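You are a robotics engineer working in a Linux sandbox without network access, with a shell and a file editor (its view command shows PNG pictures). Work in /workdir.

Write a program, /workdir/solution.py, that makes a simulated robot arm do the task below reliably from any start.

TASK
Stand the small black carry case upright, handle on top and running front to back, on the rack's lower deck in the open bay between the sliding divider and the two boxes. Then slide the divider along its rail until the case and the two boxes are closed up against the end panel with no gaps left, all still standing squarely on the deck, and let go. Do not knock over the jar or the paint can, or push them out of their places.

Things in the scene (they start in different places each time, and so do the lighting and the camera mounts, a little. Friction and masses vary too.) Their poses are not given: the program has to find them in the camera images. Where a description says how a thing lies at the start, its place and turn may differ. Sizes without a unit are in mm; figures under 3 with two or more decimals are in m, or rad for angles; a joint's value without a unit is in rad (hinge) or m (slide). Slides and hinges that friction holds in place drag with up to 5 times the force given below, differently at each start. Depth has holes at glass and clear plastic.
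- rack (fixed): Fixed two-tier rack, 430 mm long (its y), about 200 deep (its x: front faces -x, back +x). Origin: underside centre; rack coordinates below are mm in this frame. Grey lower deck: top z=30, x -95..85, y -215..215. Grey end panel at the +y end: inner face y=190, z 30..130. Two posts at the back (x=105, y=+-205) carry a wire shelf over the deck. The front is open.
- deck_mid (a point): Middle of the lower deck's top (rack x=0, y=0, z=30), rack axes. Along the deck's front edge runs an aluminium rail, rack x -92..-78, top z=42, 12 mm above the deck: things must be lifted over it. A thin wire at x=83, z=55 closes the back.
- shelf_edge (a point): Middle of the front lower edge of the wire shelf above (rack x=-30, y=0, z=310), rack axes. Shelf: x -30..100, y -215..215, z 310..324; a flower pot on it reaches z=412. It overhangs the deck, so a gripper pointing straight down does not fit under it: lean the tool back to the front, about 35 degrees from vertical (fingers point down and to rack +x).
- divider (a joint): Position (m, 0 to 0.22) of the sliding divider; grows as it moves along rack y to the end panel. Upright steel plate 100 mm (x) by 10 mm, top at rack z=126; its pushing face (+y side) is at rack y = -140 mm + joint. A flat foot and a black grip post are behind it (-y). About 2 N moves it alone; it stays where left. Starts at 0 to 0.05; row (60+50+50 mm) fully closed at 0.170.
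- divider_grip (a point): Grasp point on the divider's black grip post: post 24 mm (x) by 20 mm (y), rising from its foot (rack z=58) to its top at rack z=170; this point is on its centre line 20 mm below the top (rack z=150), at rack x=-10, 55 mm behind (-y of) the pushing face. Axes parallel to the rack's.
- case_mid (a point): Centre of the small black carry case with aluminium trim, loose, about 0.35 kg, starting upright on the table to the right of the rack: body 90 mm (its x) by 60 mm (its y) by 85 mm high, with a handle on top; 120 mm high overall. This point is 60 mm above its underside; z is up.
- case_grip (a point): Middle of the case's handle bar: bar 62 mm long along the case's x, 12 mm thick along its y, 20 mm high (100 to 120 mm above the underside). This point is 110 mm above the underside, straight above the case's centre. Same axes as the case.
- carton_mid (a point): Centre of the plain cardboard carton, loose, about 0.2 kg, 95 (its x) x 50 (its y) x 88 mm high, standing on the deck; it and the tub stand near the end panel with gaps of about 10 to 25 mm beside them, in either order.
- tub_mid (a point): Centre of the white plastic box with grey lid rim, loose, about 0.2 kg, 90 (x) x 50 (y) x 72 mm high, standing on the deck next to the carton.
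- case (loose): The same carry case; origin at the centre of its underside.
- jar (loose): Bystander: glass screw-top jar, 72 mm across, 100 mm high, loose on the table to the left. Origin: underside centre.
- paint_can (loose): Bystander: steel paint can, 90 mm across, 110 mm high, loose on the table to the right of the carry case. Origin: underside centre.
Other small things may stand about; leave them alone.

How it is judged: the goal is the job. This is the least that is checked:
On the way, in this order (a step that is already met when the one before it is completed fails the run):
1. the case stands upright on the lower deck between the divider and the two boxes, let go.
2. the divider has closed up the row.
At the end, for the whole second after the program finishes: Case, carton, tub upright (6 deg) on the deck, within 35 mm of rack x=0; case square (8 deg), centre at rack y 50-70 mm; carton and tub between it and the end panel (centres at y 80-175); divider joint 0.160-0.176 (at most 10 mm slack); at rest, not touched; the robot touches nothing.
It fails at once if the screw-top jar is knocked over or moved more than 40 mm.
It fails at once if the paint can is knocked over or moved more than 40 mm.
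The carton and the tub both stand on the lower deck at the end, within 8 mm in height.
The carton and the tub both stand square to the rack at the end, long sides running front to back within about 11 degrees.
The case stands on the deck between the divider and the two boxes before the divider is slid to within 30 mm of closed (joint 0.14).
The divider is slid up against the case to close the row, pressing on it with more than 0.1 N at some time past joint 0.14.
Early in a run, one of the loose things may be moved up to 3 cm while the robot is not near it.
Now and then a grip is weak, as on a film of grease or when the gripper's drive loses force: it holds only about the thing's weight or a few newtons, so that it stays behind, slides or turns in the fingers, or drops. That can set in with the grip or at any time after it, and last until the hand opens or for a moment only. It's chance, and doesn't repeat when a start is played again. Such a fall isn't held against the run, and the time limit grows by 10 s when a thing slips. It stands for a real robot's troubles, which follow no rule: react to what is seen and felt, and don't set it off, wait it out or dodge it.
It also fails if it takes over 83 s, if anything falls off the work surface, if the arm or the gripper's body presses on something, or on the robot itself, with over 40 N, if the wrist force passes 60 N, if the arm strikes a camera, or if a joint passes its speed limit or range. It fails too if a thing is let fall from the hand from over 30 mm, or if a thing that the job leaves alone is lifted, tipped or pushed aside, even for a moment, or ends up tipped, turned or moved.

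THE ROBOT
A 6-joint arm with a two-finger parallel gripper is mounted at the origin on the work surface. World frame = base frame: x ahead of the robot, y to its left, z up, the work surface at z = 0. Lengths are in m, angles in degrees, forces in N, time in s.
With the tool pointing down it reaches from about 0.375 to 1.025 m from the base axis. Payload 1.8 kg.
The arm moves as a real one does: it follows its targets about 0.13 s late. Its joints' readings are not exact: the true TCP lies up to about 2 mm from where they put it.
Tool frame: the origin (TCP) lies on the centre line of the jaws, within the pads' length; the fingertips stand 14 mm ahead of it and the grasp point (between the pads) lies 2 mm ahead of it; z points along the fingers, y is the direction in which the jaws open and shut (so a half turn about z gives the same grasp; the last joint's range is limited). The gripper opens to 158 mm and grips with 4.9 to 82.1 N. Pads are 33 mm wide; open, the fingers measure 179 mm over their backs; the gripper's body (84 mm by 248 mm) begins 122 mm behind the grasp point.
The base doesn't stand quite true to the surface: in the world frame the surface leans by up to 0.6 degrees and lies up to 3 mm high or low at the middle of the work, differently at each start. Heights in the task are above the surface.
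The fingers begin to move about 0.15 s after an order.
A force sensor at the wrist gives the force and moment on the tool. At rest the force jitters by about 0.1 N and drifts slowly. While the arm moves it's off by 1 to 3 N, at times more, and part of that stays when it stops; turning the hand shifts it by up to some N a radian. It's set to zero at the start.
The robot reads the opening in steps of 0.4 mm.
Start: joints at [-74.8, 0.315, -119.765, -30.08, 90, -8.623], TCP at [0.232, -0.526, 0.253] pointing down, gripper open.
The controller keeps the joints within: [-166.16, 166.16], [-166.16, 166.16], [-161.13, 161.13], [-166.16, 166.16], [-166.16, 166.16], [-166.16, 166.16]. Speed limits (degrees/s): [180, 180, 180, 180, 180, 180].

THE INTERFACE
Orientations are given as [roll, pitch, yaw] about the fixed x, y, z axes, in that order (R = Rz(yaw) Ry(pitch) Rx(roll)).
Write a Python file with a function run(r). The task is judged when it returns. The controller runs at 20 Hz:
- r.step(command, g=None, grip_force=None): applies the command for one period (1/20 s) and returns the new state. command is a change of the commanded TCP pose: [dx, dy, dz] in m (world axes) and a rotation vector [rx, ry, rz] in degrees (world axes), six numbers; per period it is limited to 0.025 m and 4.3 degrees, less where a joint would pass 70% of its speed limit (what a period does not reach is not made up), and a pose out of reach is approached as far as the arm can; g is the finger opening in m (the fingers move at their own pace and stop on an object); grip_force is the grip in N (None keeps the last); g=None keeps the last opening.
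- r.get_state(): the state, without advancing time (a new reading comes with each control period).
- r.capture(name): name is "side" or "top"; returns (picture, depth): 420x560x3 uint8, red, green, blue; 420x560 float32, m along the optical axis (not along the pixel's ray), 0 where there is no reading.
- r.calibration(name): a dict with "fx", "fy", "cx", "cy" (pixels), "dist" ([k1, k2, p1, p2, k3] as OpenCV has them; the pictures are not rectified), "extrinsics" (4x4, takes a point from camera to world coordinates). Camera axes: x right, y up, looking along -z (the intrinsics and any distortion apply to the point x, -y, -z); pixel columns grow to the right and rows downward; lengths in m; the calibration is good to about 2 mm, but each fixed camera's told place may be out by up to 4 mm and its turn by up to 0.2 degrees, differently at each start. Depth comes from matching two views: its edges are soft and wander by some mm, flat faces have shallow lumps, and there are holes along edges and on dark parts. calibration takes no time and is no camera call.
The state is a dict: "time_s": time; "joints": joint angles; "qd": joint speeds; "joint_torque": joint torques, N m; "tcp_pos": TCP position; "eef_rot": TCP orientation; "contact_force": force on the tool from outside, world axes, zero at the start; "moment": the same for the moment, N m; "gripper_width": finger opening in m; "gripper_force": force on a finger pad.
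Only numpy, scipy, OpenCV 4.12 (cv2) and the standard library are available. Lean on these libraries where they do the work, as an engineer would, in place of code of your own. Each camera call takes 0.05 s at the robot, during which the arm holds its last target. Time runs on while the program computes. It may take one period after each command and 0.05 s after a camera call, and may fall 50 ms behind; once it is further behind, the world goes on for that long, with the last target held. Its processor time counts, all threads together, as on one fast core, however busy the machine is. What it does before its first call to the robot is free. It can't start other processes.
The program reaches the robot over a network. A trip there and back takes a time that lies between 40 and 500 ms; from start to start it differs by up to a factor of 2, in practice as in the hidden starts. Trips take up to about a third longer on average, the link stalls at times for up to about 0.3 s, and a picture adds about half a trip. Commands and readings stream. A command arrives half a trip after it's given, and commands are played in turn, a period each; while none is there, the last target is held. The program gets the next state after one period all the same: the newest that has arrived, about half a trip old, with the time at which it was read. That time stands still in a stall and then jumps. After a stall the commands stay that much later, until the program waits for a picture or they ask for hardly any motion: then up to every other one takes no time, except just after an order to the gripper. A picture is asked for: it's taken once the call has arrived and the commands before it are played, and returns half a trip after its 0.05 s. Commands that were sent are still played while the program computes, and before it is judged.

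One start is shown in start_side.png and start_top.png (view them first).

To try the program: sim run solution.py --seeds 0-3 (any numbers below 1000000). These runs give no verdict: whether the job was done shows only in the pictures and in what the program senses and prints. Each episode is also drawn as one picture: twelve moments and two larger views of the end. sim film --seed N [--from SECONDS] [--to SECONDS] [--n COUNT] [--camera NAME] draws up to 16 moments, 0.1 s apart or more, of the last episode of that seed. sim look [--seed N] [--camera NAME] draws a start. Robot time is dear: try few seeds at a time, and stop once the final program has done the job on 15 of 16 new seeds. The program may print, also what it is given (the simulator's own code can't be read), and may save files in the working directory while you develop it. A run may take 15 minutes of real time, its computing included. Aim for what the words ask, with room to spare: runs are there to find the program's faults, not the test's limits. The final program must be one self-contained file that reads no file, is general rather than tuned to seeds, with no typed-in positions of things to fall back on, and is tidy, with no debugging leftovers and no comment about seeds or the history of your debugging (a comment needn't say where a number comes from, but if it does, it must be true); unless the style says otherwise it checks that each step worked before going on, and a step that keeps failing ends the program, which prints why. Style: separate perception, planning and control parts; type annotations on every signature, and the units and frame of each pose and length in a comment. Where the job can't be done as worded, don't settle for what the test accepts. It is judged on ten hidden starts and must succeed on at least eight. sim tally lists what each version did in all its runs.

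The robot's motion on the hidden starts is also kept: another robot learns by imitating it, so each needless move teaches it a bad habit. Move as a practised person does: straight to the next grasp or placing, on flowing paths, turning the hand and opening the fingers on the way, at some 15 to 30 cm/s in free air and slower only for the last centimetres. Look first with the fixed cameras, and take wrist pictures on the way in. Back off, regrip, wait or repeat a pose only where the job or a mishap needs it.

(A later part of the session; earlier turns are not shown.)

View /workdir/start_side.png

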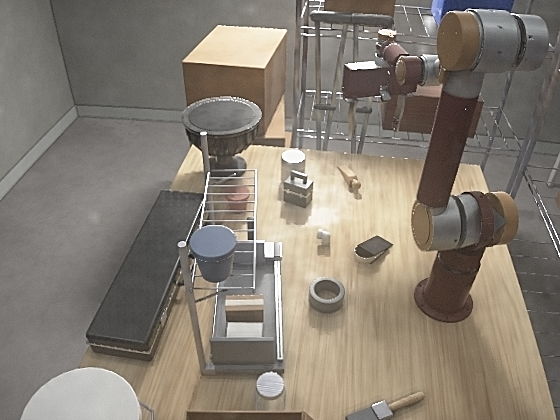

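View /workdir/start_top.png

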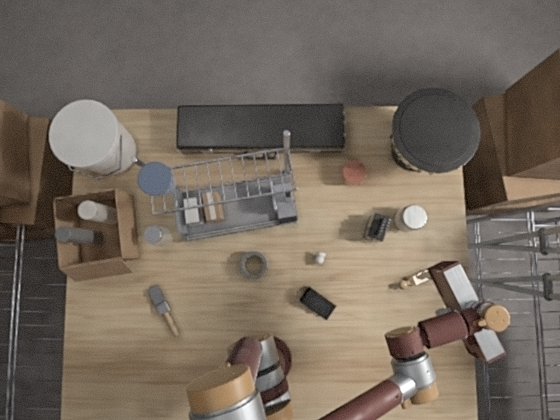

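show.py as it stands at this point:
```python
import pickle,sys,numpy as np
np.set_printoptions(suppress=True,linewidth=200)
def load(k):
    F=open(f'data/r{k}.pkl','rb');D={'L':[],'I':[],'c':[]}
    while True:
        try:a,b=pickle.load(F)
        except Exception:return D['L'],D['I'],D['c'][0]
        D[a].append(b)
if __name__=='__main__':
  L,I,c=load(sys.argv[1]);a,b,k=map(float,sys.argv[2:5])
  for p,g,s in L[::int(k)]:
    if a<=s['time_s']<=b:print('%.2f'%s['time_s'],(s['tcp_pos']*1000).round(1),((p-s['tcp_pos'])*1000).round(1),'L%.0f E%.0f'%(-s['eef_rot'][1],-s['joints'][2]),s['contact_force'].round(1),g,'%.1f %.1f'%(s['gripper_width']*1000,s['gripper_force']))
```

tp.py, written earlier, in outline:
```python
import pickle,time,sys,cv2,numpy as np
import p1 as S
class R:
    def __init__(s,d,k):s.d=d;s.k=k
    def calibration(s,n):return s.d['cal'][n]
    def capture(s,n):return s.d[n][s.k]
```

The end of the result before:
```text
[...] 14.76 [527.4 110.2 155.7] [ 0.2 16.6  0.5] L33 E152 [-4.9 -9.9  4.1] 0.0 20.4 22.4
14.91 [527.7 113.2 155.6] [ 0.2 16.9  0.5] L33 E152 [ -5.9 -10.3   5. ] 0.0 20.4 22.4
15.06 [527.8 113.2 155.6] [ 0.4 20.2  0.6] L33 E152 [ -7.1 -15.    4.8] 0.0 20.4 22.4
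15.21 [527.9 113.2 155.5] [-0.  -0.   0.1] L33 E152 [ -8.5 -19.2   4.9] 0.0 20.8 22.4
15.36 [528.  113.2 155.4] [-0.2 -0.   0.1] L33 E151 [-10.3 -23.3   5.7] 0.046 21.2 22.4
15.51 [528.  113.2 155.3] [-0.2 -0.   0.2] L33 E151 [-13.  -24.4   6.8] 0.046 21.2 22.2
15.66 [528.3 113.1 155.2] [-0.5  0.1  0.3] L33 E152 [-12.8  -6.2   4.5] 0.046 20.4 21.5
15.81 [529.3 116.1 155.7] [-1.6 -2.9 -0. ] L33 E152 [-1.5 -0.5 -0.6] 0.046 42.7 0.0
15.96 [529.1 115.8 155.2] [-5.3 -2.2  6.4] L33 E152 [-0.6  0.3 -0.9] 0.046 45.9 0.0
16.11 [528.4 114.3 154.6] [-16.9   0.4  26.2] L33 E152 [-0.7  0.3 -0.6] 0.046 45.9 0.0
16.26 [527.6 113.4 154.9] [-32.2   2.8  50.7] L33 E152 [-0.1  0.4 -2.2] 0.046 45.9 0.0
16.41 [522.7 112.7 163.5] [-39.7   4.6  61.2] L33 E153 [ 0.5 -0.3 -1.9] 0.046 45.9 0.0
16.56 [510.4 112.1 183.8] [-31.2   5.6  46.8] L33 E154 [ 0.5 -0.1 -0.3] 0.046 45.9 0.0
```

```bash
cd /workdir; cat > rp.py <<'E'
import sys,cv2,numpy as np,solution as S
from show import load
from tp import draw
class R:
    def __init__(s,k):s.L,s.I,s.c=load(k);s.i=0
    def calibration(s,n):return s.c[n]
    def capture(s,n):x=s.I[s.i];assert x[0]==n;s.i+=1;return x[2]
    def get_state(s):return s.L[0][2]
def rel(row,b):return '(%.0f %.0f %.0f y%.1f)'%(*row.rack.to_body(b.position)*1000,np.degrees(S.wrap_half_turn(b.yaw-row.rack.yaw)))
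if __name__=='__main__':
  out=[]
  for k in sys.argv[1:]:
    r=R(k);j=S.Job(r);r.i=len(r.I)-2;v=j.look();rack=j.row.rack
    c=rack.carrying(S.CASE,(0,.06,.03));bx=S.find_boxes(v,rack);d=S.find_divider(v,rack,[*bx,c]);row=S.Row(rack,d,*bx)
    c=S.track_case(v,c,row.bodies);print(k,rel(row,c),[rel(row,S.fit([w],c,row.bodies,S.FLAT)) for w in v],[rel(row,b) for b in bx],[rel(row,b) for b in j.row.bodies[2:]])
    t=[]
    for cam,im in zip(j.cameras,r.I[-2:]):
        w=cam.window(rack.to_table([[0,.09,.09]]),55 if cam.name=='side' else 40);t.append(cv2.resize(im[2][0][w][...,::-1],(480,480),interpolation=cv2.INTER_CUBIC))
    w=j.cameras[0].window(j.case.to_table([[0,0,.09]]),30);t+= [cv2.resize(r.I[i][2][0][w][...,::-1],(480,480),interpolation=cv2.INTER_CUBIC) for i in(2,3)]
    out.append(np.hstack(t))
  cv2.imwrite('pics/o.png',np.vstack(out))
E
python3 rp.py 0.36222 0.34412 0.36052
```

View /workdir/pics/o.png

```text
0.36222 (14 61 30 y-0.7) ['(17 60 30 y1.4)', '(12 62 30 y-3.4)'] ['(-7 166 30 y1.0)', '(2 94 30 y-13.0)'] ['(-5 151 30 y-0.3)', '(-3 76 30 y-1.8)']
0.34412 (3 59 30 y-9.2) ['(4 61 30 y-2.2)', '(3 59 30 y-9.6)'] ['(-1 105 30 y1.3)', '(4 149 30 y-10.5)'] ['(-2 71 30 y5.8)', '(6 143 30 y-0.8)']
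0.36052 (-0 61 30 y-0.4) ['(-0 61 30 y-0.7)', '(-0 62 30 y0.0)'] ['(1 104 30 y2.6)', '(3 155 30 y-0.7)'] ['(2 72 30 y-5.9)', '(8 142 30 y-3.1)']
```

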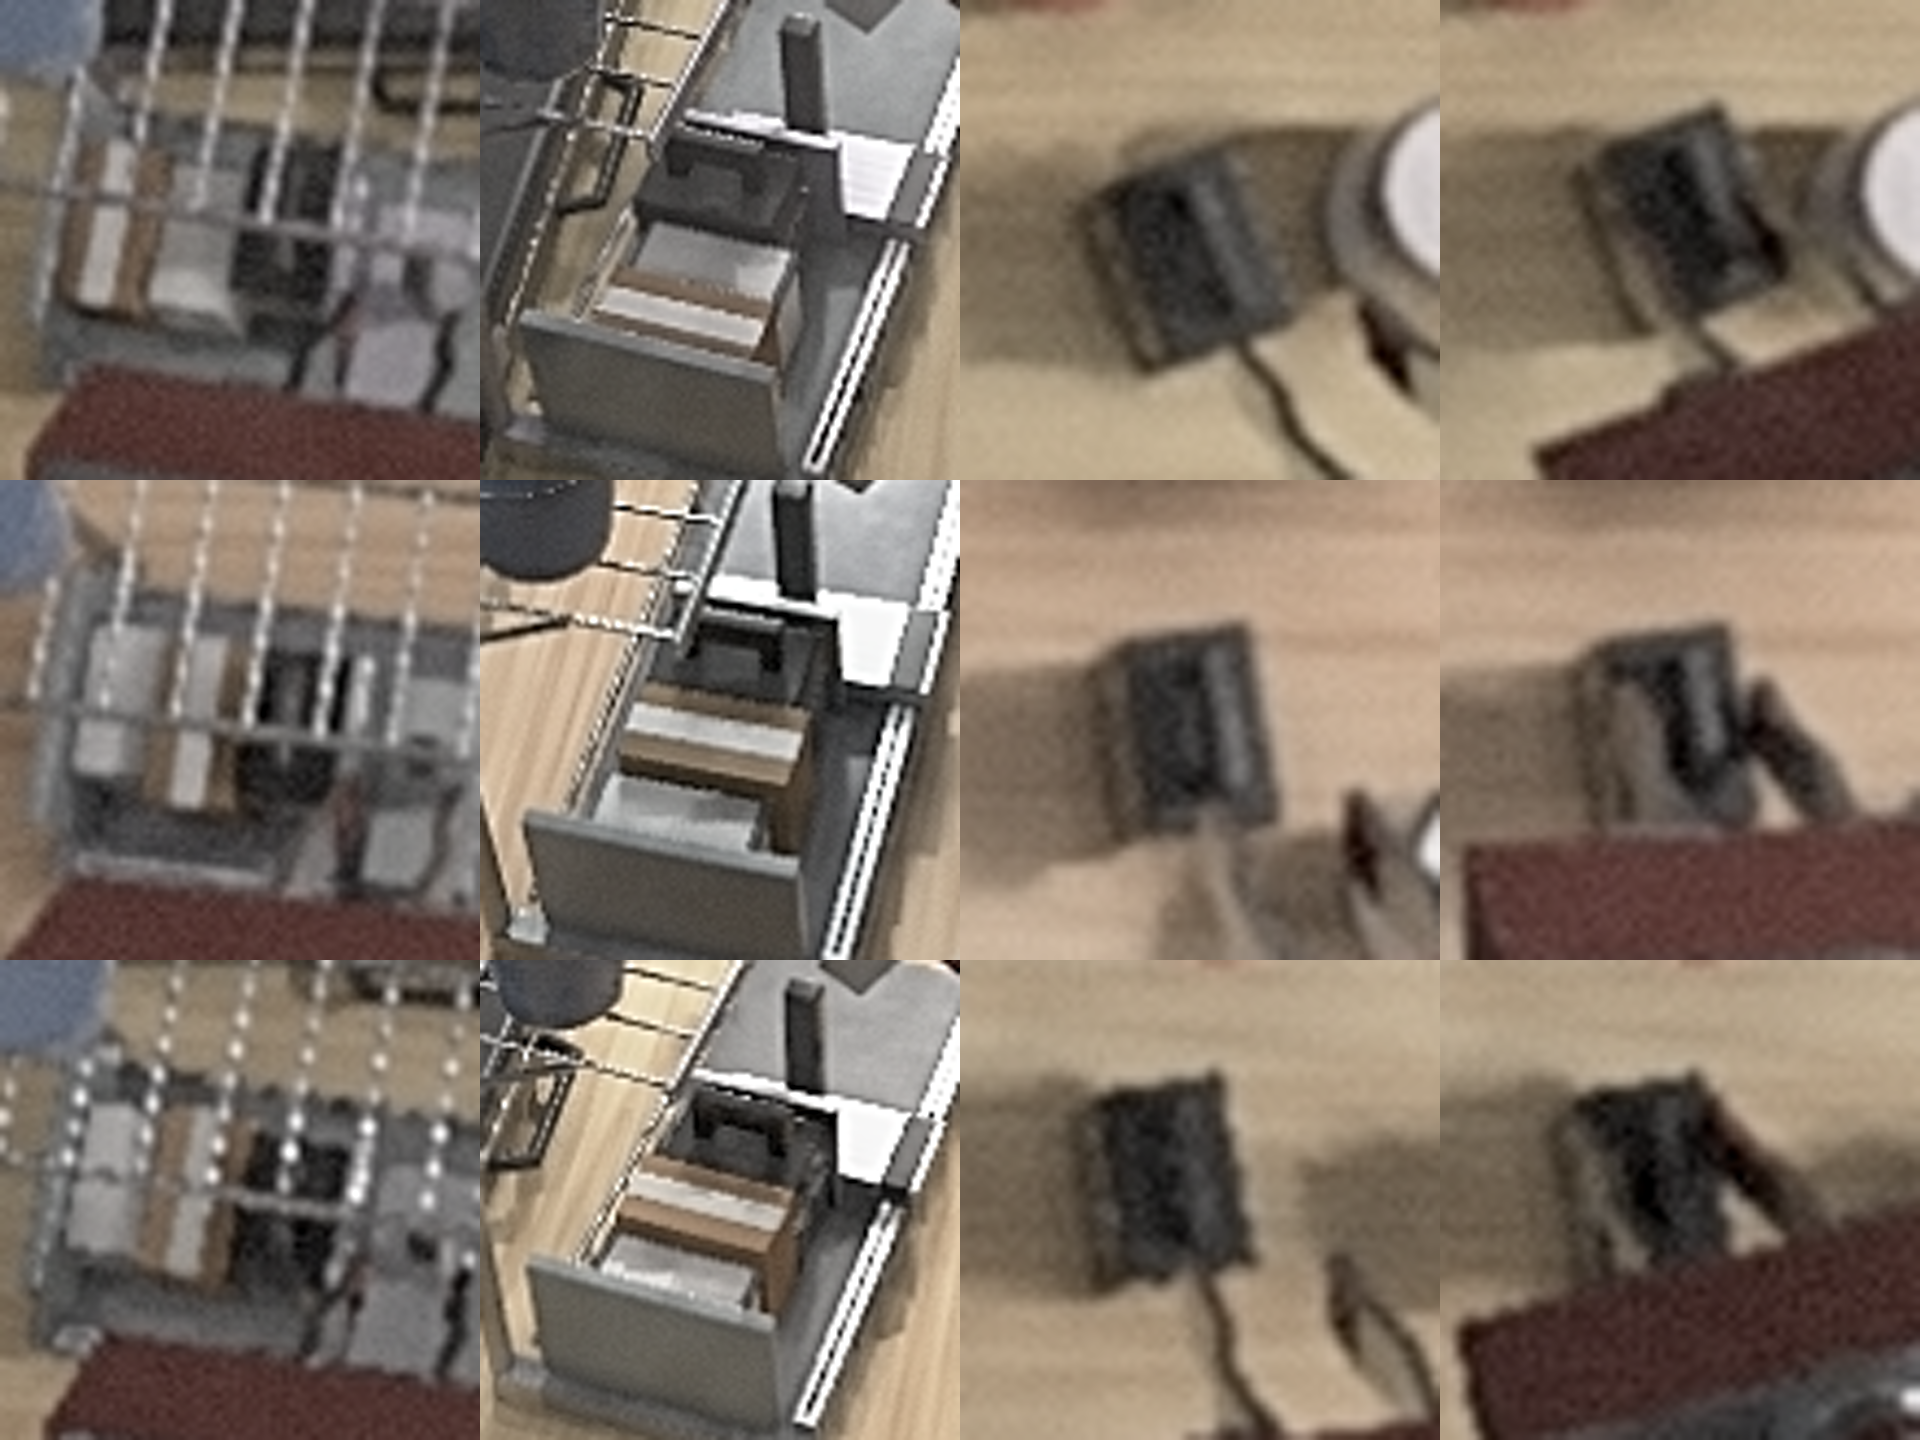

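```bash
cd /workdir; python3 show.py 0.36222 2.4 3.4 2; cat > t2.py <<'E'
from rp import *
for k in '0.36052 0.36232 0.36222 0.36248 0.40021 0.34412'.split():
    r=R(k);j=S.Job(r);a=j.cameras[0].look();b=j.cameras[0].look();o=j.row.bodies
    c1=S.track_case([a],j.case,o);c2=S.track_case([b],c1,o)
    print(k,(c1.to_body(c2.position)*1000).round(1),round(np.degrees(c2.yaw-c1.yaw),1),round(S.agreement([b],c2,o),2))
    h,_=S.height_map(j.first_views[0]);X,Y=np.mgrid[:h.shape[0],:h.shape[1]]*.005+S.AREA_LOW[:,None,None];p=j.row.rack.to_body(np.dstack([X,Y,X*0]))
    m=(p[...,0]<-.11)&(p[...,0]>-.3)&(abs(p[...,1])<.22);print('  clutter',np.nanpercentile(h[m],99.5))
E
python3 t2.py
```

```text
2.48 [ 429.6 -417.1  203.7] [27.2 13.3 -4.7] L28 E134 [ 0.2 -0.5 -0.5] 0.046 45.9 0.0
2.58 [ 441.3 -410.4  200.1] [21.7 10.  -2.6] L30 E133 [ 0.3  0.2 -1.8] 0.046 45.9 0.0
2.68 [ 452.9 -404.3  197.1] [11.9  4.9 -0. ] L31 E132 [ 0.6  0.6 -0.7] 0.046 45.9 0.0
2.95 [ 463.1 -399.6  195.9] [1.9 0.3 1. ] L33 E130 [ 0.1  0.9 -1.2] 0.046 45.9 0.0
3.05 [ 464.  -399.5  196.3] [ 2.6  0.8 -2. ] L33 E130 [-0.   0.2 -1.5] 0.046 45.9 0.0
3.15 [ 464.8 -399.3  196. ] [  6.9   2.6 -10.1] L33 E130 [-0.2  0.2 -0.2] 0.046 45.9 0.0
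3.25 [ 466.7 -398.   192.2] [ 13.3   4.7 -20.3] L33 E130 [-0.5  1.4 -1.8] 0.046 45.9 0.0
3.35 [ 474.1 -399.4  187.4] [ 14.9   9.7 -30.4] L33 E130 [ 0.8 -0.1  1.3] 0.046 45.9 0.0
0.36052 [ 0.1 -1.2  0. ] -1.5 0.62
  clutter 0.04164530813693999
0.36232 [0.3 0.7 0. ] -1.6 0.76
  clutter 0.040480714440345726
0.36222 [ 12.4 -17.6   0. ] 1.0 0.74
  clutter 0.03989645302295678
0.36248 [-0.3 -0.7  0. ] 0.2 0.76
  clutter 0.044512774944305354
0.40021 [-2.  -0.4  0. ] -0.4 0.69
  clutter 0.04242914199829105
0.34412 [ 2.1 -1.1  0. ] 3.4 0.81
  clutter 0.103666752576828
```

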